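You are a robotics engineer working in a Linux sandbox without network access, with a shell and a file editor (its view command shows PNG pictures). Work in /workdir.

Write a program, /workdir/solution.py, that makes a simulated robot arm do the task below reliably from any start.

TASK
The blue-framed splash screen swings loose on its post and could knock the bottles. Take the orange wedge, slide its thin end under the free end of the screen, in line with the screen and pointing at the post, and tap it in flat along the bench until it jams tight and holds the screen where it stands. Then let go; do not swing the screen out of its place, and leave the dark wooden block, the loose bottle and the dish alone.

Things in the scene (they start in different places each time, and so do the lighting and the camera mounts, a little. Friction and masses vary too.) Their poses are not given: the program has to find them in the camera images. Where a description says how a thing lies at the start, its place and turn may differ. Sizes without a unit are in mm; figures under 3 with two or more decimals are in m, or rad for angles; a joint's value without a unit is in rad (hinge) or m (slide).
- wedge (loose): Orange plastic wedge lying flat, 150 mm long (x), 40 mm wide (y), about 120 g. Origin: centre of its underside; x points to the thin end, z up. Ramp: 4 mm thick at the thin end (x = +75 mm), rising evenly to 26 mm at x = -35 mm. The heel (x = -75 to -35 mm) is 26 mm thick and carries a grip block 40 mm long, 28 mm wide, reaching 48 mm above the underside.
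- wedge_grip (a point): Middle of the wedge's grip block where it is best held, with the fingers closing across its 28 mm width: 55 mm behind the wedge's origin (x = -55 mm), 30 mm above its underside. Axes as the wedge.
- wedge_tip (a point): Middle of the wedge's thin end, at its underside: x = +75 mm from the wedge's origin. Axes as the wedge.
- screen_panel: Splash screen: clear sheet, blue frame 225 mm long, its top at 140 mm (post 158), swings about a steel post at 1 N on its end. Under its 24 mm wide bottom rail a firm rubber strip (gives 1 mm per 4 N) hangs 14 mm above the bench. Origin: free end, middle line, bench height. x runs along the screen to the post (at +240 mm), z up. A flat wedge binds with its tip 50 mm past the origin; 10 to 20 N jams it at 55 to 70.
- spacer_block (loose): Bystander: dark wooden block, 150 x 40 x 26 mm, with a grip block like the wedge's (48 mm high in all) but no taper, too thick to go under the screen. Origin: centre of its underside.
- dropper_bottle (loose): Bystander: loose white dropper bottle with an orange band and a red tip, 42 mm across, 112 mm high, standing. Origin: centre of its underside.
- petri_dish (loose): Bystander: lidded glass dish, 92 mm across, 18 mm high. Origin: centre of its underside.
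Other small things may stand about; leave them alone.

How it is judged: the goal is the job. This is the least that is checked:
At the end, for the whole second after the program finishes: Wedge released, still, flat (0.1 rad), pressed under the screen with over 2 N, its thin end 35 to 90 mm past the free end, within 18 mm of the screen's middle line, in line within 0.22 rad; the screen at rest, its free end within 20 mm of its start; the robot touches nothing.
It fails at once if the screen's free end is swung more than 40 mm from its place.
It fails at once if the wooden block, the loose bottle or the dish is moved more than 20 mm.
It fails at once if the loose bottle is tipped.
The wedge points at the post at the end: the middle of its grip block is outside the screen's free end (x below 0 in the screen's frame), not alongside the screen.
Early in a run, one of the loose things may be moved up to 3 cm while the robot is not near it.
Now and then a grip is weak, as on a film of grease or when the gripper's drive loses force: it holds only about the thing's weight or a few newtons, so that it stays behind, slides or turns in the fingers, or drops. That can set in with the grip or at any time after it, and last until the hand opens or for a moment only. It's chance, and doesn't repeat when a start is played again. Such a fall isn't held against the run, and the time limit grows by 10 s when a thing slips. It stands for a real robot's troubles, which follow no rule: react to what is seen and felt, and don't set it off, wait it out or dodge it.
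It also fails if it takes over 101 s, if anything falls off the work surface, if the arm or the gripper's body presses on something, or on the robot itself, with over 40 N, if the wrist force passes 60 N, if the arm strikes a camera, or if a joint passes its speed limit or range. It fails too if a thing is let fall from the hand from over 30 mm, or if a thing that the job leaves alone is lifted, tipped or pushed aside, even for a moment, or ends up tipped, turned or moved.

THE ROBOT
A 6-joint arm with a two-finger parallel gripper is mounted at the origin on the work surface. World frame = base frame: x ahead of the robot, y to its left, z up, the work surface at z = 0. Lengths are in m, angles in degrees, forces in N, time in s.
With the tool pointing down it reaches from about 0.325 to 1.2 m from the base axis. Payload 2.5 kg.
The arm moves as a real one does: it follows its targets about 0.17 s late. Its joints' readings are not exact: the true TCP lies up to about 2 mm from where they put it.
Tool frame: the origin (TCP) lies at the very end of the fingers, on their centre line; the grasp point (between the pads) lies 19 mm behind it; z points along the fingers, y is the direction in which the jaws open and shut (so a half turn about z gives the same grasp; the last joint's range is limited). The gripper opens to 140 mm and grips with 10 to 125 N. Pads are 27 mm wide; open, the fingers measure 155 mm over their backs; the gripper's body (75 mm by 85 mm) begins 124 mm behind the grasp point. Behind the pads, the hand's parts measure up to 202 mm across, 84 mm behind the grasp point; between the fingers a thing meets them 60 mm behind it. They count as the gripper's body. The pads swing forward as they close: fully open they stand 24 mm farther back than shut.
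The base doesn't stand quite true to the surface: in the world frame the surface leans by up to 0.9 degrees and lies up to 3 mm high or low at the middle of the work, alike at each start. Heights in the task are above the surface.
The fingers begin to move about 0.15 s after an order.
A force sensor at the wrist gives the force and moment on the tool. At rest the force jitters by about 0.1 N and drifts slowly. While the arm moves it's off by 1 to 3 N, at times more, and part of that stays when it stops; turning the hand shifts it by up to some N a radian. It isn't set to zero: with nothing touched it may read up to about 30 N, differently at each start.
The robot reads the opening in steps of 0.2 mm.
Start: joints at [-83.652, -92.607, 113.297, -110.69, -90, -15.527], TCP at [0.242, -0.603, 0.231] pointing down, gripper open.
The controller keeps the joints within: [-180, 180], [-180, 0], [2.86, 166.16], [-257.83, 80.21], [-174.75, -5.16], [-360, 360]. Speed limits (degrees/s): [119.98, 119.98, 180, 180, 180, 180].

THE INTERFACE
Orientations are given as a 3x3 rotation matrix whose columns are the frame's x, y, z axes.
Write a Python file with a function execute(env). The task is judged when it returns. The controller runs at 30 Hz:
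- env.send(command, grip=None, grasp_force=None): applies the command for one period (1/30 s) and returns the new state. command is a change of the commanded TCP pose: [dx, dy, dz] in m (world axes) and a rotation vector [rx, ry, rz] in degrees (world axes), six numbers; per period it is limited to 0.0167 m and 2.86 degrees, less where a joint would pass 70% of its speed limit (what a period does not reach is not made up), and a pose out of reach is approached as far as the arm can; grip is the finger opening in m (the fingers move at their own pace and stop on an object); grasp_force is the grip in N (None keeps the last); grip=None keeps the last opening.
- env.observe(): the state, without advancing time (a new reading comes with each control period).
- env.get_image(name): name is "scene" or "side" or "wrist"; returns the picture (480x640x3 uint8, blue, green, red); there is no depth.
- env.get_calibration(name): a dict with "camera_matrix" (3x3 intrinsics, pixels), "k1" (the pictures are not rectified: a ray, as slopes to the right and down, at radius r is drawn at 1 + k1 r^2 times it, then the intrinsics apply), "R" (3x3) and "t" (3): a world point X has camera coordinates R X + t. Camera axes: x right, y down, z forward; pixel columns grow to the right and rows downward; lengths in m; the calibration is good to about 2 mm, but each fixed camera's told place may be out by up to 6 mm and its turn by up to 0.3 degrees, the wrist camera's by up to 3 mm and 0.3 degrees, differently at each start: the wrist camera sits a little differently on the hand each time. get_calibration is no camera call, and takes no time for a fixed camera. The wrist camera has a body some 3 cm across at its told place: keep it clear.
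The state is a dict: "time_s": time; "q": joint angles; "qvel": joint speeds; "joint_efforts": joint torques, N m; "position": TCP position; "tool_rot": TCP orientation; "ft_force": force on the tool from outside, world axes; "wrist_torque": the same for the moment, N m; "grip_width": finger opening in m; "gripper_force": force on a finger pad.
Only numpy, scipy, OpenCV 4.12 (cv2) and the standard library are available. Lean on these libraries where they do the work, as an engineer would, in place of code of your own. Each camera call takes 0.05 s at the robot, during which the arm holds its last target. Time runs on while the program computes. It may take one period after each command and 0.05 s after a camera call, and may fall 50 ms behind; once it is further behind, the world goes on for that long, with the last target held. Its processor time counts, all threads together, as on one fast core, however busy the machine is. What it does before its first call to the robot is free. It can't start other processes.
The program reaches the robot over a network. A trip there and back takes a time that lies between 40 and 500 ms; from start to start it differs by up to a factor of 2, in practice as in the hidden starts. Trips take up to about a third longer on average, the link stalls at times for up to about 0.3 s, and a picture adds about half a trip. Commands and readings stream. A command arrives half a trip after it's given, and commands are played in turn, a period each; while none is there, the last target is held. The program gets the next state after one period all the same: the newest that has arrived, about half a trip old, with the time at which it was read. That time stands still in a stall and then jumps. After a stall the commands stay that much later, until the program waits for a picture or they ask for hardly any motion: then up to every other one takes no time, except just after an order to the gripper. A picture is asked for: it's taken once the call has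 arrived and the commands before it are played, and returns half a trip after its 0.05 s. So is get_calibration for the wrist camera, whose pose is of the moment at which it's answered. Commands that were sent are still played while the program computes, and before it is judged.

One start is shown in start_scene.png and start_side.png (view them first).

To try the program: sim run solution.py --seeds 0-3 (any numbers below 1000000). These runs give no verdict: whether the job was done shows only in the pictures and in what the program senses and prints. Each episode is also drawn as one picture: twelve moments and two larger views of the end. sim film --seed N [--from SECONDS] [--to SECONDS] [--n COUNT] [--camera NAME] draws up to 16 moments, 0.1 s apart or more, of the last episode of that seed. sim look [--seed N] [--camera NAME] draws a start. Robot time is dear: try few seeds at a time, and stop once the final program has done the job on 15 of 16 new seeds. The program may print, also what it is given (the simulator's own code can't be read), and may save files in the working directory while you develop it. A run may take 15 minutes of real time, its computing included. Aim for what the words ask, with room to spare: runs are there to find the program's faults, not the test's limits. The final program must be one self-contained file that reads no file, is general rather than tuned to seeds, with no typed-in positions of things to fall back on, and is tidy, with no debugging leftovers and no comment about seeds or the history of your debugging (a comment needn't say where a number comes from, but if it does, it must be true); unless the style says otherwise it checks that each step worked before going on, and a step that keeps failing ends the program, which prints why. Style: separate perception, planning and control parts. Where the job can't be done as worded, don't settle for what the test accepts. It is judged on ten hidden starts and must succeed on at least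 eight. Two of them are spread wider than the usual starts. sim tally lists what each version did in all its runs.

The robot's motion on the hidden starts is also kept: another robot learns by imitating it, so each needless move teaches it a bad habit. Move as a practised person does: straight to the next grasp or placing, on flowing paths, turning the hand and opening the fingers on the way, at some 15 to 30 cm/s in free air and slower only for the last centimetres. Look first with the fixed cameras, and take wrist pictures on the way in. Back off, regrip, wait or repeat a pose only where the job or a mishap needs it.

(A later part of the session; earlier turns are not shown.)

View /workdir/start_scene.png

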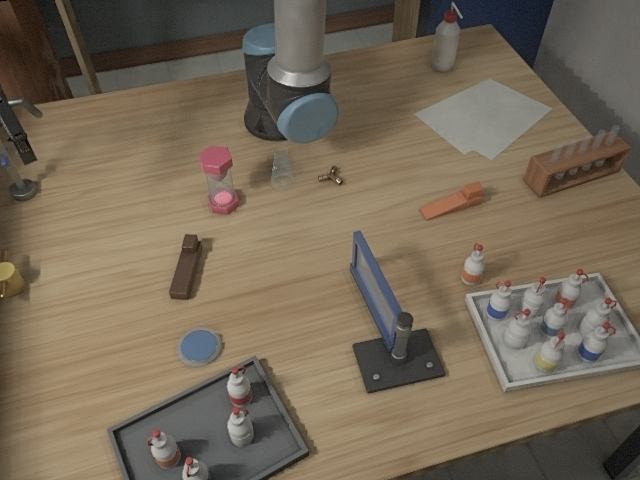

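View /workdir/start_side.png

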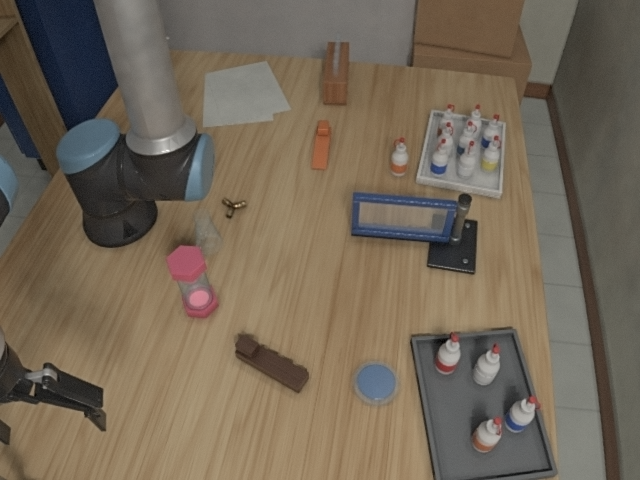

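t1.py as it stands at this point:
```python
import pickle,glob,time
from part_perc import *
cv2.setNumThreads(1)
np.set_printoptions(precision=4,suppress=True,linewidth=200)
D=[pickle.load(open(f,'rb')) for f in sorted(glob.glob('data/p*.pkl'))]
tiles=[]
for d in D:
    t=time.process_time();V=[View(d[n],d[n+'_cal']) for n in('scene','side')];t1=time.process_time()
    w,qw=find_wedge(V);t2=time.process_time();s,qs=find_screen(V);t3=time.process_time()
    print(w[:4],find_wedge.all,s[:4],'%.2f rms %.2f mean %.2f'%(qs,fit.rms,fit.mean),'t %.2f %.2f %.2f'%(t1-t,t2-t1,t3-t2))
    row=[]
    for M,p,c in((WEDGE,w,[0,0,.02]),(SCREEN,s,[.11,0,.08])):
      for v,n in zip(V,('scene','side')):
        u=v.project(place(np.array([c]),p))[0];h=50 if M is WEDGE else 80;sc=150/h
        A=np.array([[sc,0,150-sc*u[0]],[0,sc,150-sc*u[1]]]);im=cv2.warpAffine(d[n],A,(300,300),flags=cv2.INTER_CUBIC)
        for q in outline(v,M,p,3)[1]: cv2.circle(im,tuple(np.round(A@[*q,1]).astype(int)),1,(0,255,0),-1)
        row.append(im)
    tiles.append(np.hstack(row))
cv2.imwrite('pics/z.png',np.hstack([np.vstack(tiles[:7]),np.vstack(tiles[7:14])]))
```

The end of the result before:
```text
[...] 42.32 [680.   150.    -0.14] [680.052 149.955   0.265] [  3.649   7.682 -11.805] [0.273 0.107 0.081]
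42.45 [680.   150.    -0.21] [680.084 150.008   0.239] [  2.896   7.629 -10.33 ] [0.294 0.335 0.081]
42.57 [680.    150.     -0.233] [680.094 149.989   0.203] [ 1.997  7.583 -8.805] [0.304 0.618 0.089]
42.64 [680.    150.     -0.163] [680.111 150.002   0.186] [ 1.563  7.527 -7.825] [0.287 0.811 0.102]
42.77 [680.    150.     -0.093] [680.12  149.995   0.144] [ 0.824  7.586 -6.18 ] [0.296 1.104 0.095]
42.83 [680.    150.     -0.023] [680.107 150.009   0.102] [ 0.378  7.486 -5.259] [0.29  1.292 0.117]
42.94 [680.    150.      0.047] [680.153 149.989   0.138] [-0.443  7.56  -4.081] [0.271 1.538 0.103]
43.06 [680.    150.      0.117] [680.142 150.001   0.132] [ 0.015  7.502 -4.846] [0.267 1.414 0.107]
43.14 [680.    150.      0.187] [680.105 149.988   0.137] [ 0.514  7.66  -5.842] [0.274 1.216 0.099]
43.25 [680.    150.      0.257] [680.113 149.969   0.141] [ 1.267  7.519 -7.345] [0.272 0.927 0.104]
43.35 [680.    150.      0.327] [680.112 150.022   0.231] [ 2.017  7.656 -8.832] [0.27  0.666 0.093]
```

```bash
cd /workdir; cat > solution.py <<'E'
"""Jam the orange wedge under the free end of the splash screen.

The parts are perception, planning, control and the job that joins them. All of
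them work in the bench frame (z = 0 on the surface), in metres and radians.
A thing's pose is (x, y, z, yaw, pitch); a hand pose is (x, y, z, yaw) of the TCP
with the fingers square to the bench and the wrist camera on the side of the yaw.
"""
import itertools

import cv2
import numpy as np
from scipy.interpolate import BSpline
from scipy.spatial.transform import Rotation

PERIOD = 1 / 30

# How the bench lies in the robot's base frame, measured by touching it with the fingertips.
BENCH_ROT = Rotation.from_rotvec([0.0124, 0.0049, 0]).as_matrix()
BENCH_ORIGIN = np.array([0, 0, 0.0018])


class JobFailed(Exception):
    """The job cannot go on; the message says why."""


class Mishap(Exception):
    """A step went wrong in a way that a fresh grasp can put right."""


def box(xs, ys, zs):
    return np.array(list(itertools.product(xs, ys, zs)), float)


def rot_z(angle):
    c, s = np.cos(angle), np.sin(angle)
    return np.array([[c, -s, 0], [s, c, 0], [0, 0, 1]])


def wrap(angle):
    return (angle + np.pi) % (2 * np.pi) - np.pi


def place(points, pose):
    """Points given in a thing's frame, in the bench frame."""
    c, s = np.cos(pose[4]), np.sin(pose[4])
    return points @ (rot_z(pose[3]) @ [[c, 0, s], [0, 1, 0], [-s, 0, c]]).T + pose[:3]


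def relative(points, pose):
    """Bench points in the frame of a level thing or of the hand."""
    return (points - pose[:3]) @ rot_z(pose[3])


# Shapes, as the corners of their convex parts.
WEDGE = [np.vstack([box([-0.035], [-0.02, 0.02], [0, 0.026]), box([0.075], [-0.02, 0.02], [0, 0.004])]),
         box([-0.075, -0.035], [-0.02, 0.02], [0, 0.026]),
         box([-0.075, -0.035], [-0.014, 0.014], [0.026, 0.048])]
WEDGE_GRIP = np.array([-0.055, 0, 0.030])
WEDGE_TIP = np.array([0.075, 0, 0])
SCREEN_LENGTH = 0.225
SCREEN = [box([0, SCREEN_LENGTH], [-0.012, 0.012], [0.019, 0.032]),
          box([0, SCREEN_LENGTH], [-0.007, 0.007], [0.126, 0.140]),
          box([0, 0.014], [-0.007, 0.007], [0.032, 0.126]),
          box([SCREEN_LENGTH - 0.014, SCREEN_LENGTH], [-0.007, 0.007], [0.032, 0.126])]


# ---------------------------------------------------------------- perception

def ramp(value, low, high):
    return np.clip((value - low) / (high - low), 0, 1)


def sample(layer, pixels, outside=0.0):
    flat = np.float32(pixels).reshape(len(pixels), -1, 2)
    return cv2.remap(layer, flat, None, cv2.INTER_LINEAR, borderMode=cv2.BORDER_CONSTANT,
                     borderValue=outside).reshape(pixels.shape[:-1])


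class View:
    """A picture with its camera. Colours are log ratios against the bench's own,
    which takes out shadows and the tint of the light."""

    def __init__(self, image, calibration):
        self.K, self.k1 = np.array(calibration["camera_matrix"]), calibration["k1"]
        self.R = np.array(calibration["R"]) @ BENCH_ROT
        self.t = np.array(calibration["R"]) @ BENCH_ORIGIN + calibration["t"]
        b, g, r = cv2.split(cv2.log(cv2.GaussianBlur(np.float32(image), (0, 0), 0.8) + 4))
        warm = (r - b)[::4, ::4]
        wood = warm >= min(0.2, np.percentile(warm, 70))
        red, yellow = (c - np.median(c[::4, ::4][wood]) for c in (r - g, g - b))
        self.orange = ramp(red, 0.07, 0.25) * ramp(yellow, -0.08, 0)
        self.blue = ramp(-red - yellow, 0.25, 0.7)
        self.grey = red < -0.075
        self.not_bench = np.float32((np.abs(red) > 0.075) | (np.abs(yellow) > 0.1))

    def project(self, points):
        camera = points @ self.R.T + self.t
        slopes = camera[..., :2] / np.maximum(camera[..., 2:], 0.02)
        radius2 = np.minimum(slopes[..., :1] ** 2 + slopes[..., 1:] ** 2, 1.2)
        return slopes * (1 + self.k1 * radius2) * self.K.diagonal()[:2] + self.K[:2, 2]

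    def backproject(self, pixels, height):
        slopes = cv2.undistortPoints(np.float64(pixels).reshape(-1, 1, 2), self.K, np.array([self.k1, 0, 0, 0]))
        rays = np.c_[slopes[:, 0], np.ones(len(slopes))] @ self.R
        centre = -self.R.T @ self.t
        return centre + rays * (height - centre[2]) / rays[:, 2:]


def outline(view, shape, pose):
    """Points along a shape's silhouette: in its frame, as pixels, and their outward normals."""
    hulls, points, normals = [], [], []
    for part in shape:
        pixels = view.project(place(part, pose))
        order = cv2.convexHull(np.float32(pixels), returnPoints=False)[:, 0]
        corners, pixels = part[order], pixels[order]
        sides = np.roll(pixels, -1, 0) - pixels
        lengths = np.linalg.norm(sides, axis=1) + 1e-9
        outward = np.c_[sides[:, 1], -sides[:, 0]] / lengths[:, None]
        counts = np.minimum(lengths / 4 + 0.5, 150).astype(int)
        side = np.repeat(np.arange(len(order)), counts)
        along = (np.arange(len(side)) - (np.cumsum(counts) - counts)[side] + 0.5) / counts[side]
        points.append(corners[side] + along[:, None] * (np.roll(corners, -1, 0) - corners)[side])
        normals.append(outward[side])
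        hulls.append((outward, (pixels * outward).sum(1)))
    points, normals = np.vstack(points), np.vstack(normals)
    pixels = view.project(place(points, pose))
    keep = (pixels > 2).all(1) & (pixels < np.array(view.blue.shape[::-1]) - 3).all(1)
    for outward, offsets in hulls:
        keep &= ((pixels + 1.5 * normals) @ outward.T > offsets).any(1)
    return points[keep], pixels[keep], normals[keep]


def edge_offsets(layer, pixels, normals, reach):
    """How far along each normal the colour ends, in pixels; NaN where it does not."""
    steps = np.arange(-reach - 2, reach + 2.1, 0.5)
    profile = sample(layer, pixels[:, None] + steps[:, None] * normals[:, None], np.nan)
    fall = np.nan_to_num(profile[:, :-8] - profile[:, 8:])
    slope = np.nan_to_num(profile[:, 3:-5] - profile[:, 5:-3])
    steps = steps[4:-4]
    best = ((fall + slope) * (1 - 0.3 * (steps / reach) ** 2)).argmax(1)
    weights = np.maximum(slope, 0) * (np.abs(steps - steps[best, None]) <= 2) + 1e-9
    offsets = (weights * steps).sum(1) / weights.sum(1)
    return np.where(fall[np.arange(len(pixels)), best] > 0.35, offsets, np.nan)


def fit(views, colour, shape, guess, spread, reaches, camera_error):
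    """Fit a shape's silhouette to colour edges by robust Gauss-Newton steps.

    `spread` is the uncertainty of the guess, and each camera may be off by about
    `camera_error`. Returns the pose and the share of the outline that matches."""
    prior = np.r_[spread, [camera_error] * 3 * len(views)] ** -2.0
    change = np.zeros(len(prior))
    for reach in reaches:
        rows, offsets = [], []
        for i, view in enumerate(views):
            shift = slice(5 + 3 * i, 8 + 3 * i)
            pose = guess + change[:5] + np.r_[change[shift], 0, 0]
            points, pixels, normals = outline(view, shape, pose)
            if len(points):
                row = np.zeros((len(points), len(prior)))
                for k, nudge in enumerate(np.eye(5) * 1e-4):
                    row[:, k] = ((view.project(place(points, pose + nudge)) - pixels) * normals).sum(1) / 1e-4
                row[:, shift] = row[:, :3]
                rows.append(row)
                offsets.append(edge_offsets(getattr(view, colour), pixels, normals, reach))
        if not rows:
            return guess, 0.0
        offsets = np.concatenate(offsets)
        seen = np.isfinite(offsets)
        jacobian, offsets, step = np.vstack(rows)[seen], offsets[seen], np.zeros(len(prior))
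        for _ in range(4):
            weighted = jacobian.T * 0.25 / (1 + ((offsets - jacobian @ step) * 3 / reach) ** 2)
            step = np.linalg.solve(weighted @ jacobian + np.diag(prior), weighted @ offsets - prior * change)
        change += step
    return guess + change[:5], np.sum(np.abs(offsets - jacobian @ step) < reach / 2) / len(seen)


def wedge_guesses(view):
    """Both headings of every orange patch of about the wedge's size."""
    contours, _ = cv2.findContours(np.uint8(view.orange > 0.75), cv2.RETR_EXTERNAL, cv2.CHAIN_APPROX_SIMPLE)
    for contour in contours:
        if cv2.contourArea(contour) > 100:
            centre, size, angle = cv2.minAreaRect(np.float32(view.backproject(contour[:, 0], 0.018)[:, :2]))
            if 0.07 < max(size) < 0.23 and 0.02 < min(size) < 0.11 and 0.25 < np.hypot(*centre) < 1.2:
                yaw = np.radians(angle + 90 * (size[1] > size[0]))
                yield np.r_[centre, 0, yaw, 0]
                yield np.r_[centre, 0, yaw + np.pi, 0]


def best_fit(fits, least):
    pose, match = max(fits, key=lambda f: f[1], default=(None, 0))
    return pose if match >= least else None


def find_wedge(views):
    """The wedge lying on the bench, from the fixed cameras; None if it is not seen."""
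    return best_fit([fit(views, "orange", WEDGE, guess, [0.05, 0.05, 0.002, 0.5, 1e-4], (10, 6, 4, 3), 0.005)
                     for view in views for guess in wedge_guesses(view)], 0.4)


def find_wedge_below(view, expected):
    """The wedge lying on the bench, from the wrist camera; None if it is not seen."""
    return best_fit([fit([view], "orange", WEDGE, guess, [0.05, 0.05, 0.002, 0.5, 1e-4], (24, 14, 8, 5), 1e-4)
                     for guess in [expected, *wedge_guesses(view)]], 0.55)


def find_screen(views):
    """The screen, from the fixed cameras; None if it is not seen."""
    blues = [cv2.dilate(view.blue, np.ones((5, 5), np.uint8)) for view in views]
    rail = np.stack(np.meshgrid(np.arange(0.25, 1.1, 0.008), np.arange(-0.6, 0.6, 0.008), [0.133]), -1)[:, :, 0]
    ends = rail[np.min([sample(b, view.project(rail)) for b, view in zip(blues, views)], 0) > 0.4]
    if not len(ends):
        return None
    ends = ends[::len(ends) // 600 + 1] * [1, 1, 0]
    xs = np.linspace(0.007, SCREEN_LENGTH - 0.007, 5)
    frame = np.vstack([box(xs, [0], [0.025, 0.133]), box(xs[[0, -1]], [0], [0.055, 0.08, 0.105])])
    yaws = np.radians(np.arange(-90, 90, 4))
    points = ends[:, None, None] + np.array([frame @ rot_z(yaw).T for yaw in yaws])
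    score = sum(sample(b, view.project(points)).mean(-1) for b, view in zip(blues, views))
    plate = box([0.19, 0.22, 0.25], [-0.05, -0.035, 0.035, 0.05], [0.005])

    def foot_plate_seen(pose):
        return np.min([sample(view.not_bench, view.project(place(plate, pose))) for view in views], 0).mean()

    fits = []
    for _ in range(3):
        end, yaw = np.unravel_index(score.argmax(), score.shape)
        score[np.linalg.norm(ends - ends[end], axis=1) < 0.015] = 0
        pose = np.r_[ends[end], yaws[yaw], 0]
        reverse = np.r_[place(np.array([SCREEN_LENGTH, 0, 0]), pose), yaws[yaw] + np.pi, 0]
        fits.append(fit(views, "blue", SCREEN, max(pose, reverse, key=foot_plate_seen),
                        [0.03, 0.03, 0.002, 0.3, 1e-4], (7, 5, 4, 3), 0.005))
    return best_fit(fits, 0.45)


def see_wedge_at_screen(view, wedge, screen):
    """Refine both poses from one wrist picture, so that the camera's error cancels between
    them. Either is None if it is not seen near where it is expected."""
    wedge = best_fit([fit([view], "orange", WEDGE, wedge + np.r_[rot_z(wedge[3])[:, 0] * slid, 0, 0],
                          [0.02, 0.01, 0.001, 0.1, 0.005], (24, 14, 8, 5), 1e-4)
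                      for slid in (0, -0.018, 0.018)], 0.3)
    screen = best_fit([fit([view], "blue", SCREEN, screen, [0.01, 0.01, 0.001, 0.005, 1e-4],
                           (30, 18, 10, 6), 1e-4)], 0.3)
    return wedge, screen


class Obstacles:
    """What stands on the bench besides the wedge and the screen: the space that neither
    fixed camera sees bare bench through, as a sideways distance map for each height."""
    CELL, LAYER, LAYERS = 0.01, 0.015, 14
    CORNER = np.array([0.05, -0.8])

    def __init__(self, views, wedge, screen):
        cells = np.stack(np.mgrid[:105, :155], -1) * self.CELL + self.CORNER
        ground = np.dstack([cells, np.full(cells.shape[:2], 0.004)])
        masks = [self._without_wedge(view, wedge) for view in views]

        def filled(points):
            return np.min([sample(m, view.project(points), 1.0) for m, view in zip(masks, views)], 0) > 0.5

        x, y, _ = np.moveaxis(relative(ground, screen), -1, 0)
        standing = filled(ground) & ~((x > -0.06) & (x < SCREEN_LENGTH) & (np.abs(y) < 0.04))
        self.height = np.zeros(standing.shape)
        if standing.any():
            levels = np.arange(self.LAYERS - 2)
            column = filled(ground[standing][:, None] + np.outer(levels, [0, 0, self.LAYER]))
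            solid = column & (np.cumsum(column, 1) > 0.65 * (levels + 1))
            self.height[standing] = (solid * (levels + 1)).max(1) * self.LAYER
        self.distance = self.CELL * np.array([
            cv2.distanceTransform(np.uint8(self.height <= max(k - 1, 0) * self.LAYER), cv2.DIST_L2, 5)
            for k in range(self.LAYERS)]).clip(0, 100)

    @staticmethod
    def _without_wedge(view, wedge):
        cover = np.zeros(view.grey.shape, np.uint8)
        cv2.fillConvexPoly(cover, cv2.convexHull(np.int32(view.project(place(np.vstack(WEDGE), wedge)))), 1)
        return view.not_bench * ((cv2.dilate(cover, np.ones((13, 13), np.uint8)) == 0) | view.grey)

    def clearance(self, points):
        cell = np.rint((points[..., :2] - self.CORNER) / self.CELL).astype(int)
        cell = cell.clip(0, np.array(self.height.shape) - 1)
        layer = (points[..., 2] / self.LAYER).astype(int).clip(0, self.LAYERS - 1)
        return self.distance[layer, cell[..., 0], cell[..., 1]]


# ------------------------------------------------------------------ planning

SPEED, TURN_RATE, ACCELERATION = 0.28, 1.25, 0.6
INNER_REACH = 0.335
MARGIN = 0.045          # sideways room for things, which may have been moved since they were seen
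SCREEN_MARGIN = 0.02
LOOK_HEIGHT = 0.14      # TCP height for the wrist picture of the wedge
CARRY_LIFTS = (0.03, 0.08, 0.15, 0.20)   # the lower the better: a wedge that slips then lands flat
ENTRY_DEPTH = 0.020     # tip under the screen and still well clear of the rubber strip
SKIM = 0.0004           # gap left under the wedge, as the arm is too stiff to press on the bench

# Points around the TCP that have to stay clear.
HAND_POINTS = np.vstack([box([0], [-0.035, 0, 0.035], [0]), box([0], [-0.06, 0.06], [0.06]),
                         box([0], [-0.085, 0.085], [0.1]), box([-0.04, 0.04], [-0.04, 0.04], [0.14])])
LOADED_POINTS = np.vstack([HAND_POINTS, box(np.linspace(-0.075, 0.075, 6), [-0.02, 0.02], [0]) - WEDGE_GRIP])


def curve(controls, count=120):
    """A smooth path of hand poses from the first control pose to the last."""
    degree = min(3, len(controls) - 1)
    knots = np.r_[[0] * degree, np.linspace(0, 1, len(controls) - degree + 1), [1] * degree]
    return BSpline(knots, np.array(controls), degree)(np.linspace(0, 1, count))


def step_lengths(path):
    """Lengths of a path's steps, a turn counting as the distance that takes as long."""
    steps = np.diff(path, axis=0)
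    return (np.sum(steps[:, :3] ** 2, 1) ** 2 + (steps[:, 3] * SPEED / TURN_RATE) ** 4) ** 0.25 + 1e-9


def schedule(path, slow_start=0.0, slow_end=0.0, slow=0.07):
    """One pose per control period along a path, easing in and out and through bends.
    The first `slow_start` and last `slow_end` metres are taken at `slow`."""
    lengths = step_lengths(path)
    along = np.r_[0, np.cumsum(lengths)]
    heading = np.diff(path, axis=0) * [1, 1, 1, 0.1] / lengths[:, None]
    bend = np.linalg.norm(np.diff(heading, axis=0), axis=1) / lengths[1:]
    limit = np.r_[0, np.minimum(SPEED ** 2, 2 * ACCELERATION / (bend + 1e-9)), 0]
    careful = (along < slow_start) | (along > along[-1] - slow_end)
    limit[careful] = np.minimum(limit[careful], slow ** 2)
    speed = np.sqrt((limit + 2 * ACCELERATION * np.abs(along[:, None] - along)).min(1))
    times = np.r_[0, np.cumsum(2 * lengths / (speed[1:] + speed[:-1]))]
    ticks = np.arange(-1, times[-1] / PERIOD + 3) * PERIOD
    poses = np.column_stack([np.interp(ticks, times, column) for column in path.T])
    return (poses[:-2] + poses[1:-1] + poses[2:]) / 3


def path_cost(path, body, obstacles, screen):
    """Seconds of travel, plus penalties for coming close to things or to the robot's base."""
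    c, s = np.cos(path[:, 3:]), np.sin(path[:, 3:])
    x, y, z = body.T
    points = path[:, None, :3] + np.stack([c * x - s * y, s * x + c * y, z + 0 * c], -1)
    x, y, z = np.moveaxis(relative(points, screen), -1, 0)
    to_screen = np.hypot(np.hypot(x - x.clip(0, 0.26), np.maximum(np.abs(y) - 0.012, 0)), np.maximum(z - 0.16, 0))
    along = np.r_[0, np.cumsum(step_lengths(path))]
    cost = along[-1] / SPEED
    for room, wanted in ((obstacles.clearance(points).min(1), MARGIN), (to_screen.min(1), SCREEN_MARGIN),
                         (np.hypot(path[:, 0], path[:, 1]), INNER_REACH)):
        lack = np.max(min(wanted, room[-1]) - room - np.maximum(wanted - room[0] - 0.15 * along, 0))
        cost += (max(lack, 0) / 0.01) ** 2
    return cost


def between(start, goal, share, bulge, height, turned):
    """A control pose part of the way from start to goal, moved aside by `bulge`."""
    way = (goal - start)[:2]
    aside = np.array([-way[1], way[0]]) / max(np.linalg.norm(way), 0.1)
    return np.r_[start[:2] + share * way + bulge * aside, height, start[3] + turned * (goal[3] - start[3])]


def grasp_pose(wedge, near_yaw):
    return np.r_[place(WEDGE_GRIP, wedge)[:2], WEDGE_GRIP[2], near_yaw + wrap(wedge[3] - near_yaw)]


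def plan_approach(hand, goal, obstacles, screen):
    """To the pose above the wedge, over whatever stands in the way."""
    options = []
    for height, bulge in itertools.product((LOOK_HEIGHT, 0.19, 0.23, 0.27), (0, -0.05, 0.05, -0.12, 0.12)):
        controls = [hand, between(hand, goal, 0.3, bulge, max(height, hand[2]), 0.3),
                    between(hand, goal, 0.8, bulge / 2, height, 0.8), goal]
        if hand[2] < LOOK_HEIGHT - 0.01:
            controls.insert(1, np.r_[hand[:2], height, hand[3]])
        options.append(controls)
    return schedule(curve(min(options, key=lambda c: path_cost(curve(c, 50), HAND_POINTS, obstacles, screen))))


def plan_descent(hand, grasp):
    """Down onto the grip block, lined up with it before the fingers are beside it."""
    above = [np.r_[grasp[:2], grasp[2] + share * (hand[2] - grasp[2]), grasp[3]] for share in (0.8, 0.5, 0.25)]
    return schedule(curve([hand, *above, grasp]), slow_end=0.012)


def hand_at_depth(screen, depth, tip_in_hand, near_yaw, lift=0.0):
    """The hand pose that puts the wedge's tip `depth` past the screen's free end, in line with it.
    `tip_in_hand` is the tip's (x, y, z, yaw) as seen from the TCP."""
    yaw = near_yaw + wrap(screen[3] - tip_in_hand[3] - near_yaw)
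    tip = np.r_[place(np.array([depth, 0, 0]), screen)[:2], lift]
    return np.r_[tip - rot_z(yaw) @ tip_in_hand[:3], yaw]


def plan_carry(hand, tip_in_hand, obstacles, screen):
    """One sweep: lift, carry and turn, come down before the screen and slide the tip under it."""
    options = []
    for lift, bulge, lead, (early, late) in itertools.product(
            CARRY_LIFTS, (0, -0.06, 0.06, -0.14, 0.14), (0.025, 0.055), ((0.35, 0.8), (0.05, 0.55), (0.7, 1))):
        landing, front = (hand_at_depth(screen, depth, tip_in_hand, screen[3], height)
                          for depth, height in ((-0.018, 0.003), (-lead - 0.1 * lift, 0.8 * lift)))
        height = hand[2] + lift
        controls = [hand, np.r_[hand[:2], height, hand[3]], between(hand, front, 0.25, bulge, height, early),
                    between(hand, front, 0.7, bulge, height, late), front, landing]
        if lift > CARRY_LIFTS[0]:
            controls.insert(2, controls[1] + [0, 0, 0.001, 0])
            controls.insert(-2, np.r_[front[:2], height, front[3]])
        options.append((path_cost(curve(controls, 40), LOADED_POINTS, obstacles, screen) + 15 * lift, controls))
    controls = min(options, key=lambda option: option[0])[1]
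    entry = curve([controls[-1], *(hand_at_depth(screen, depth, tip_in_hand, screen[3], height)
                                   for depth, height in ((-0.008, SKIM), (ENTRY_DEPTH, SKIM)))], 30)
    return schedule(np.vstack([curve(controls, 160), entry[1:]]), slow_start=0.005, slow_end=0.05)


def plan_slide(hand, screen, depth_now, depth, tip_in_hand):
    """Along the bench to `depth`, taking out any offset before the wedge meets the strip."""
    line = [hand_at_depth(screen, depth_now + share * (depth - depth_now), tip_in_hand, hand[3])
            for share in (0.25, 0.5, 0.75, 1)]
    path = curve([hand, *line], 40)
    path[:, 2] = hand[2]
    return schedule(path, slow_end=1, slow=0.05)


def plan_retreat(hand, height):
    """Up off the grip block and a little back from the screen."""
    top = np.r_[hand[:2] - 0.015 * rot_z(hand[3])[:2, 0], height, hand[3]]
    return schedule(curve([hand, np.r_[hand[:2], (hand[2] + height) / 2, hand[3]], top], 40))


# ------------------------------------------------------------------- control

OPENING = 0.056
CARRY_GRIP = 15         # light, so that the wedge yields in the fingers if it meets the bench early
DRIVE_GRIP = 60
HELD_WIDTHS = (0.022, 0.034)
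ARM_STIFFNESS = 45e3    # N/m against the bench
TOOL_DOWN = np.diag([1.0, -1.0, -1.0])


class Arm:
    """Streams hand poses to the robot and reads its sensors."""

    def __init__(self, env):
        self.env = env
        self.lens = env.get_calibration("wrist")
        self.state = env.observe()
        tool, tcp = np.array(self.state["tool_rot"]), np.array(self.state["position"])
        self.camera_rot = np.array(self.lens["R"]) @ tool
        self.camera_shift = np.array(self.lens["R"]) @ tcp + self.lens["t"]
        self.target = self.pose(0.0)
        self.sent_position, self.sent_rot = tcp, tool
        self.periods = 0

    def pose(self, near_yaw=None):
        """The measured hand pose."""
        near_yaw = self.target[3] if near_yaw is None else near_yaw
        x_axis = BENCH_ROT.T @ np.array(self.state["tool_rot"])[:, 0]
        return np.r_[(self.state["position"] - BENCH_ORIGIN) @ BENCH_ROT,
                     near_yaw + wrap(np.arctan2(x_axis[1], x_axis[0]) - near_yaw)]

    def send(self, pose, grip=None, force=None):
        """One period towards `pose`. The hand takes on the bench's lean over the first second."""
        self.periods += 1
        lean = Rotation.from_matrix(BENCH_ROT).as_rotvec() * min(1, self.periods * PERIOD)
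        rot = Rotation.from_rotvec(lean).as_matrix() @ rot_z(pose[3]) @ TOOL_DOWN
        position = BENCH_ROT @ pose[:3] + BENCH_ORIGIN
        turn = Rotation.from_matrix(rot @ self.sent_rot.T).as_rotvec(degrees=True)
        self.state = self.env.send([*(position - self.sent_position), *turn], grip=grip, grasp_force=force)
        self.target, self.sent_position, self.sent_rot = np.array(pose), position, rot

    def follow(self, poses, grip=None, force=None, alarm=None):
        """Play the poses. If `alarm` goes off, brake along the path and return False."""
        for i, pose in enumerate(poses):
            self.send(pose, grip, force)
            if alarm and alarm():
                for index in i + np.cumsum(np.linspace(0.85, 0.15, 6)):
                    self.send(np.array([np.interp(index, np.arange(len(poses)), column) for column in poses.T]))
                return False
        return True

    def wait(self, condition, timeout):
        """Hold the target until the readings, which arrive late, meet `condition`."""
        for _ in range(round(timeout / PERIOD)):
            if condition():
                return True
            self.send(self.target)
        return condition()

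    def arrived(self, tolerance):
        return np.linalg.norm((self.pose() - self.target) * [1, 1, 1, 0.1]) < tolerance

    def force(self):
        """The force on the hand in the bench frame; the sensor's offset is still in it."""
        return np.array(self.state["ft_force"]) @ BENCH_ROT

    def holding(self):
        return HELD_WIDTHS[0] < self.state["grip_width"] < HELD_WIDTHS[1]

    def close(self, force):
        self.send(self.target, 0.0, force)
        self.wait(lambda: self.state["grip_width"] < HELD_WIDTHS[0]
                  or self.holding() and self.state["gripper_force"] > 0.5 * CARRY_GRIP, 1.6)
        return self.holding()

    def open(self):
        self.send(self.target, OPENING)
        if not self.wait(lambda: self.state["grip_width"] > HELD_WIDTHS[1], 3):
            raise JobFailed("the gripper does not open")

    def fixed_views(self):
        return [View(self.env.get_image(name), self.env.get_calibration(name)) for name in ("scene", "side")]

    def wrist_view(self):
        """A wrist picture, taken once the arm has caught up with its target."""
        for _ in range(7):
            self.send(self.target)
        image = self.env.get_image("wrist")
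        self.state = self.env.observe()
        if not self.wait(lambda: self.arrived(0.002), 1):
            self._adopt_measured_pose()
        rot = self.camera_rot @ np.array(self.state["tool_rot"]).T
        return View(image, {**self.lens, "R": rot, "t": self.camera_shift - rot @ self.state["position"]})

    def _adopt_measured_pose(self):
        """The controller drops what it cannot reach in a period, so go on from where the arm is."""
        self.target = self.pose()
        self.sent_position, self.sent_rot = np.array(self.state["position"]), np.array(self.state["tool_rot"])


# ----------------------------------------------------------------------- job

ATTEMPTS = 5
SNUG_DEPTH = 0.056      # the wedge binds at 50 mm; it is slid this far and tapped from there
TAP = 0.003
JAM_FORCE = 14
TIGHT_DEPTHS = (0.055, 0.085)
DEEPEST_TAP = 0.070


class Job:
    def __init__(self, env):
        self.arm = Arm(env)
        views = self.arm.fixed_views()
        self.wedge, self.screen = find_wedge(views), find_screen(views)
        if self.wedge is None or self.screen is None:
            raise JobFailed("the fixed cameras do not show the " + ("wedge" if self.wedge is None else "screen"))
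        self.obstacles = Obstacles(views, self.wedge, self.screen)
        self.tip_in_hand = None
        self.free_force = None

    def run(self):
        for _ in range(ATTEMPTS):
            try:
                self.pick()
                if not self.tip_is_under_screen():
                    self.carry()
                self.line_up()
                self.drive()
                self.let_go()
                return
            except Mishap as mishap:
                print(f"{mishap}; taking a fresh grasp")
                self.arm.open()
        self.arm.follow(plan_retreat(self.arm.target, LOOK_HEIGHT))
        raise JobFailed(f"the wedge is not jammed after {ATTEMPTS} attempts")

    def tip_at_screen(self):
        """The wedge's tip in the screen's frame: depth, side offset and skew."""
        depth, offset, _ = relative(place(WEDGE_TIP, self.wedge), self.screen)
        return depth, offset, wrap(self.wedge[3] - self.screen[3])

    def tip_is_under_screen(self):
        depth, offset, skew = self.tip_at_screen()
        return -0.01 < depth < 0.1 and abs(offset) < 0.035 and abs(skew) < 0.5

    def note_grasp(self):
        hand = self.arm.pose()
        self.tip_in_hand = np.r_[relative(place(WEDGE_TIP, self.wedge), hand), wrap(self.wedge[3] - hand[3])]

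    def note_wedge_in_hand(self):
        hand = self.arm.pose()
        yaw = hand[3] + self.tip_in_hand[3]
        origin = hand[:3] + rot_z(hand[3]) @ self.tip_in_hand[:3] - rot_z(yaw) @ WEDGE_TIP
        self.wedge = np.r_[origin[:2], 0, yaw, 0]

    def look_for_wedge(self):
        """Move above where the wedge is believed to lie and measure it with the wrist camera."""
        for _ in range(3):
            above = grasp_pose(self.wedge, self.screen[3])
            above[2] = LOOK_HEIGHT
            if not self.arm.arrived(1) or np.linalg.norm(above - self.arm.target) > 0.03:
                self.arm.follow(plan_approach(self.arm.target, above, self.obstacles, self.screen), OPENING)
            wedge = find_wedge_below(self.arm.wrist_view(), self.wedge)
            if wedge is not None:
                self.wedge = wedge
                return
            wedge = find_wedge(self.arm.fixed_views())
            if wedge is not None:
                self.wedge = wedge
        raise JobFailed("the wedge is not seen lying flat on the bench")

    def pick(self):
        self.look_for_wedge()
        self.free_force = self.arm.force()
        grasp = grasp_pose(self.wedge, self.screen[3])
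        self.arm.follow(plan_descent(self.arm.target, grasp))
        if not self.arm.close(CARRY_GRIP):
            raise Mishap("the fingers missed the grip block")
        self.tip_in_hand = np.r_[WEDGE_TIP - WEDGE_GRIP, 0]

    def carry(self):
        def lost():
            if self.arm.holding():
                self.note_wedge_in_hand()
            return not self.arm.holding()

        if not self.arm.follow(plan_carry(self.arm.target, self.tip_in_hand, self.obstacles, self.screen), alarm=lost):
            raise Mishap("the wedge slipped out of the fingers")

    def line_up(self):
        view = self.arm.wrist_view()
        if not self.arm.holding():
            raise Mishap("the wedge slipped out of the fingers")
        self.note_wedge_in_hand()
        wedge, screen = see_wedge_at_screen(view, self.wedge, self.screen)
        if wedge is None:
            raise Mishap("the wedge does not sit in the fingers as it was grasped")
        self.wedge = wedge
        if screen is not None:
            self.screen = screen
        self.note_grasp()
        print("line up", self.tip_at_screen(), self.tip_in_hand, self.arm.force() - self.free_force)

    def drive(self):
        arm = self.arm
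        pressing = (arm.force() - self.free_force)[2]
        if pressing > 3:
            arm.send(arm.target + [0, 0, pressing / ARM_STIFFNESS + SKIM / 2, 0])
        ahead = rot_z(self.screen[3])[:, 0]
        depth = self.tip_at_screen()[0]
        if depth < SNUG_DEPTH:
            arm.follow(plan_slide(arm.target, self.screen, depth, SNUG_DEPTH, self.tip_in_hand), 0.0, DRIVE_GRIP)
            depth = SNUG_DEPTH
        push = 0
        while push < JAM_FORCE and depth < DEEPEST_TAP:
            depth += TAP
            arm.follow(schedule(curve([arm.target, arm.target + np.r_[ahead * TAP, 0]], 10)), 0.0, DRIVE_GRIP)
            arm.wait(lambda: arm.arrived(0.0008), 1.2)
            push = (self.free_force - arm.force()) @ ahead
            print("tap", depth, push, arm.force() - self.free_force)
        self.note_wedge_in_hand()

    def let_go(self):
        self.arm.open()
        self.arm.follow(plan_retreat(self.arm.target, LOOK_HEIGHT))
        wedge, screen = see_wedge_at_screen(self.arm.wrist_view(), self.wedge, self.screen)
        print(screen - self.screen if screen is not None else None)
        self.wedge, self.screen = wedge, screen
        print("end", self.tip_at_screen())


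def execute(env):
    try:
        Job(env).run()
    except JobFailed as reason:
        print(f"Stopped: {reason}")
E
cat > t2.py <<'E'
import pickle,glob,time,sys
import solution as S
from solution import *
cv2.setNumThreads(1)
np.set_printoptions(precision=4,suppress=True,linewidth=200)
D=[pickle.load(open(f,'rb')) for f in sorted(glob.glob('data/p*.pkl'))]
tiles=[]
for d in D:
    T=[time.process_time()];tk=lambda:T.append(time.process_time())
    V=[View(d[n],d[n+'_cal']) for n in('scene','side')]
    w=find_wedge(V);tk();s=find_screen(V);tk();O=Obstacles(V,w,s);tk()
    g=grasp_pose(w,s[3]);a=g.copy();a[2]=LOOK_HEIGHT
    A=plan_approach(np.array([.242,-.603,.238,-1.189]),a,O,s);tk()
    C=plan_carry(g,np.r_[WEDGE_TIP-WEDGE_GRIP,0],O,s);tk()
    print(w[:4],s[:4],np.diff(T).round(2),'T %.1f %.1f lift %.3f'%(len(A)/30,len(C)/30,C[:,2].max()-.03),'rate',np.abs(np.diff(A[:,3])).max()*57.3,np.abs(np.diff(C[:,3])).max()*57.3)
    im=cv2.resize(cv2.applyColorMap(np.uint8(O.height/.2*255),cv2.COLORMAP_TURBO),None,fx=4,fy=4,interpolation=0)
    px=lambda p:np.int32(((p[...,:2]-O.CORNER)/.01*4+2)[...,::-1])
    cv2.polylines(im,[px(A)],False,(255,255,255))
    for p in C[::6]: cv2.polylines(im,[px(place(np.array([[-.02,-.02,0],[.13,-.02,0],[.13,.02,0],[-.02,.02,0]]),np.r_[p,0]))],True,(0,160,255))
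    cv2.polylines(im,[px(place(np.array([[0,0,0],[.24,0,0]]),s))],False,(255,100,0),5)
    tiles.append(im)
while len(tiles)%4:tiles.append(im*0)
cv2.imwrite('pics/z.png',np.vstack([np.hstack(tiles[i:i+4]) for i in range(0,len(tiles),4)]))
E
OMP_NUM_THREADS=1 python3 t2.py
```

View /workdir/pics/z.png

```text
[0.5218 0.4179 0.0002 2.8915] [ 0.5846 -0.0173  0.0002  0.0499] [0.07 0.06 0.02 0.01 0.06] T 4.8 3.7 lift 0.030 rate 1.8422039575565041 2.3312153691697746
[ 0.4365 -0.3956 -0.0003  0.762 ] [ 0.7031  0.0701 -0.0006 -0.013 ] [0.06 0.05 0.02 0.01 0.06] T 2.2 3.2 lift 0.030 rate 2.3325943322942644 1.0042619134089719
[ 0.4877 -0.2938 -0.      0.4075] [ 0.696  -0.0214 -0.0001 -0.0367] [0.06 0.06 0.02 0.01 0.06] T 2.1 2.4 lift 0.030 rate 2.0074270124573603 0.9232053723831989
[0.4726 0.2834 0.0004 4.0968] [ 0.6931  0.1752  0.0002 -0.2709] [0.09 0.05 0.02 0.01 0.06] T 4.0 2.8 lift 0.030 rate 0.550132444123527 2.3861698399090296
[ 0.4389  0.3618 -0.0002  1.7164] [ 0.5356  0.0958 -0.0002 -0.1907] [0.06 0.05 0.02 0.01 0.06] T 4.1 2.8 lift 0.030 rate 1.5785968038189786 2.376544475794056
[ 0.4654  0.268  -0.      1.4149] [ 0.6999 -0.0644 -0.     -0.0379] [0.06 0.05 0.02 0.01 0.06] T 3.7 2.6 lift 0.030 rate 1.5659262780553165 2.2647927542954998
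[ 0.4097 -0.2526  0.0001  3.7915] [ 0.713   0.0158 -0.0001  0.2048] [0.05 0.06 0.02 0.01 0.05] T 2.2 3.4 lift 0.030 rate 1.4992819580911363 2.3829262707108367
[ 0.3768 -0.3956 -0.0003  2.2874] [ 0.5453 -0.1196 -0.0006  0.1592] [0.06 0.05 0.02 0.01 0.06] T 3.3 3.1 lift 0.030 rate 2.3816266148060015 2.3351434321318676
[ 0.4743  0.354  -0.0007  2.067 ] [ 0.507   0.1004 -0.001   0.2213] [0.04 0.05 0.02 0.01 0.06] T 4.2 2.9 lift 0.030 rate 1.7067296753493206 2.288685072280855
[ 0.4519 -0.4416  0.0001  2.1328] [ 0.5389  0.0259 -0.0002 -0.1617] [0.06 0.05 0.02 0.01 0.06] T 3.2 3.6 lift 0.030 rate 2.376892788715759 2.161222688368307
[ 0.3656  0.2746 -0.0002  5.4958] [ 0.6746  0.0767 -0.0002 -0.0746] [0.06 0.05 0.02 0.01 0.05] T 3.9 2.4 lift 0.030 rate 0.23238636420412753 1.5235478136028213
[0.445  0.3158 0.0004 4.9057] [ 0.7027 -0.0057  0.0005 -0.2708] [0.06 0.05 0.02 0.01 0.05] T 4.1 2.6 lift 0.030 rate 0.10151762183114049 1.877219387455987
[ 0.5898  0.2776 -0.0002  3.8306] [ 0.6959  0.0938 -0.     -0.2641] [0.06 0.05 0.02 0.01 0.06] T 4.1 3.1 lift 0.030 rate 0.6770342936612762 2.3746104988346386
[ 0.4397 -0.3239 -0.0004  6.0476] [ 0.5604  0.0032 -0.0004 -0.1562] [0.07 0.04 0.02 0.01 0.06] T 1.8 2.5 lift 0.030 rate 1.4497483855583748 0.1558343784070265
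```

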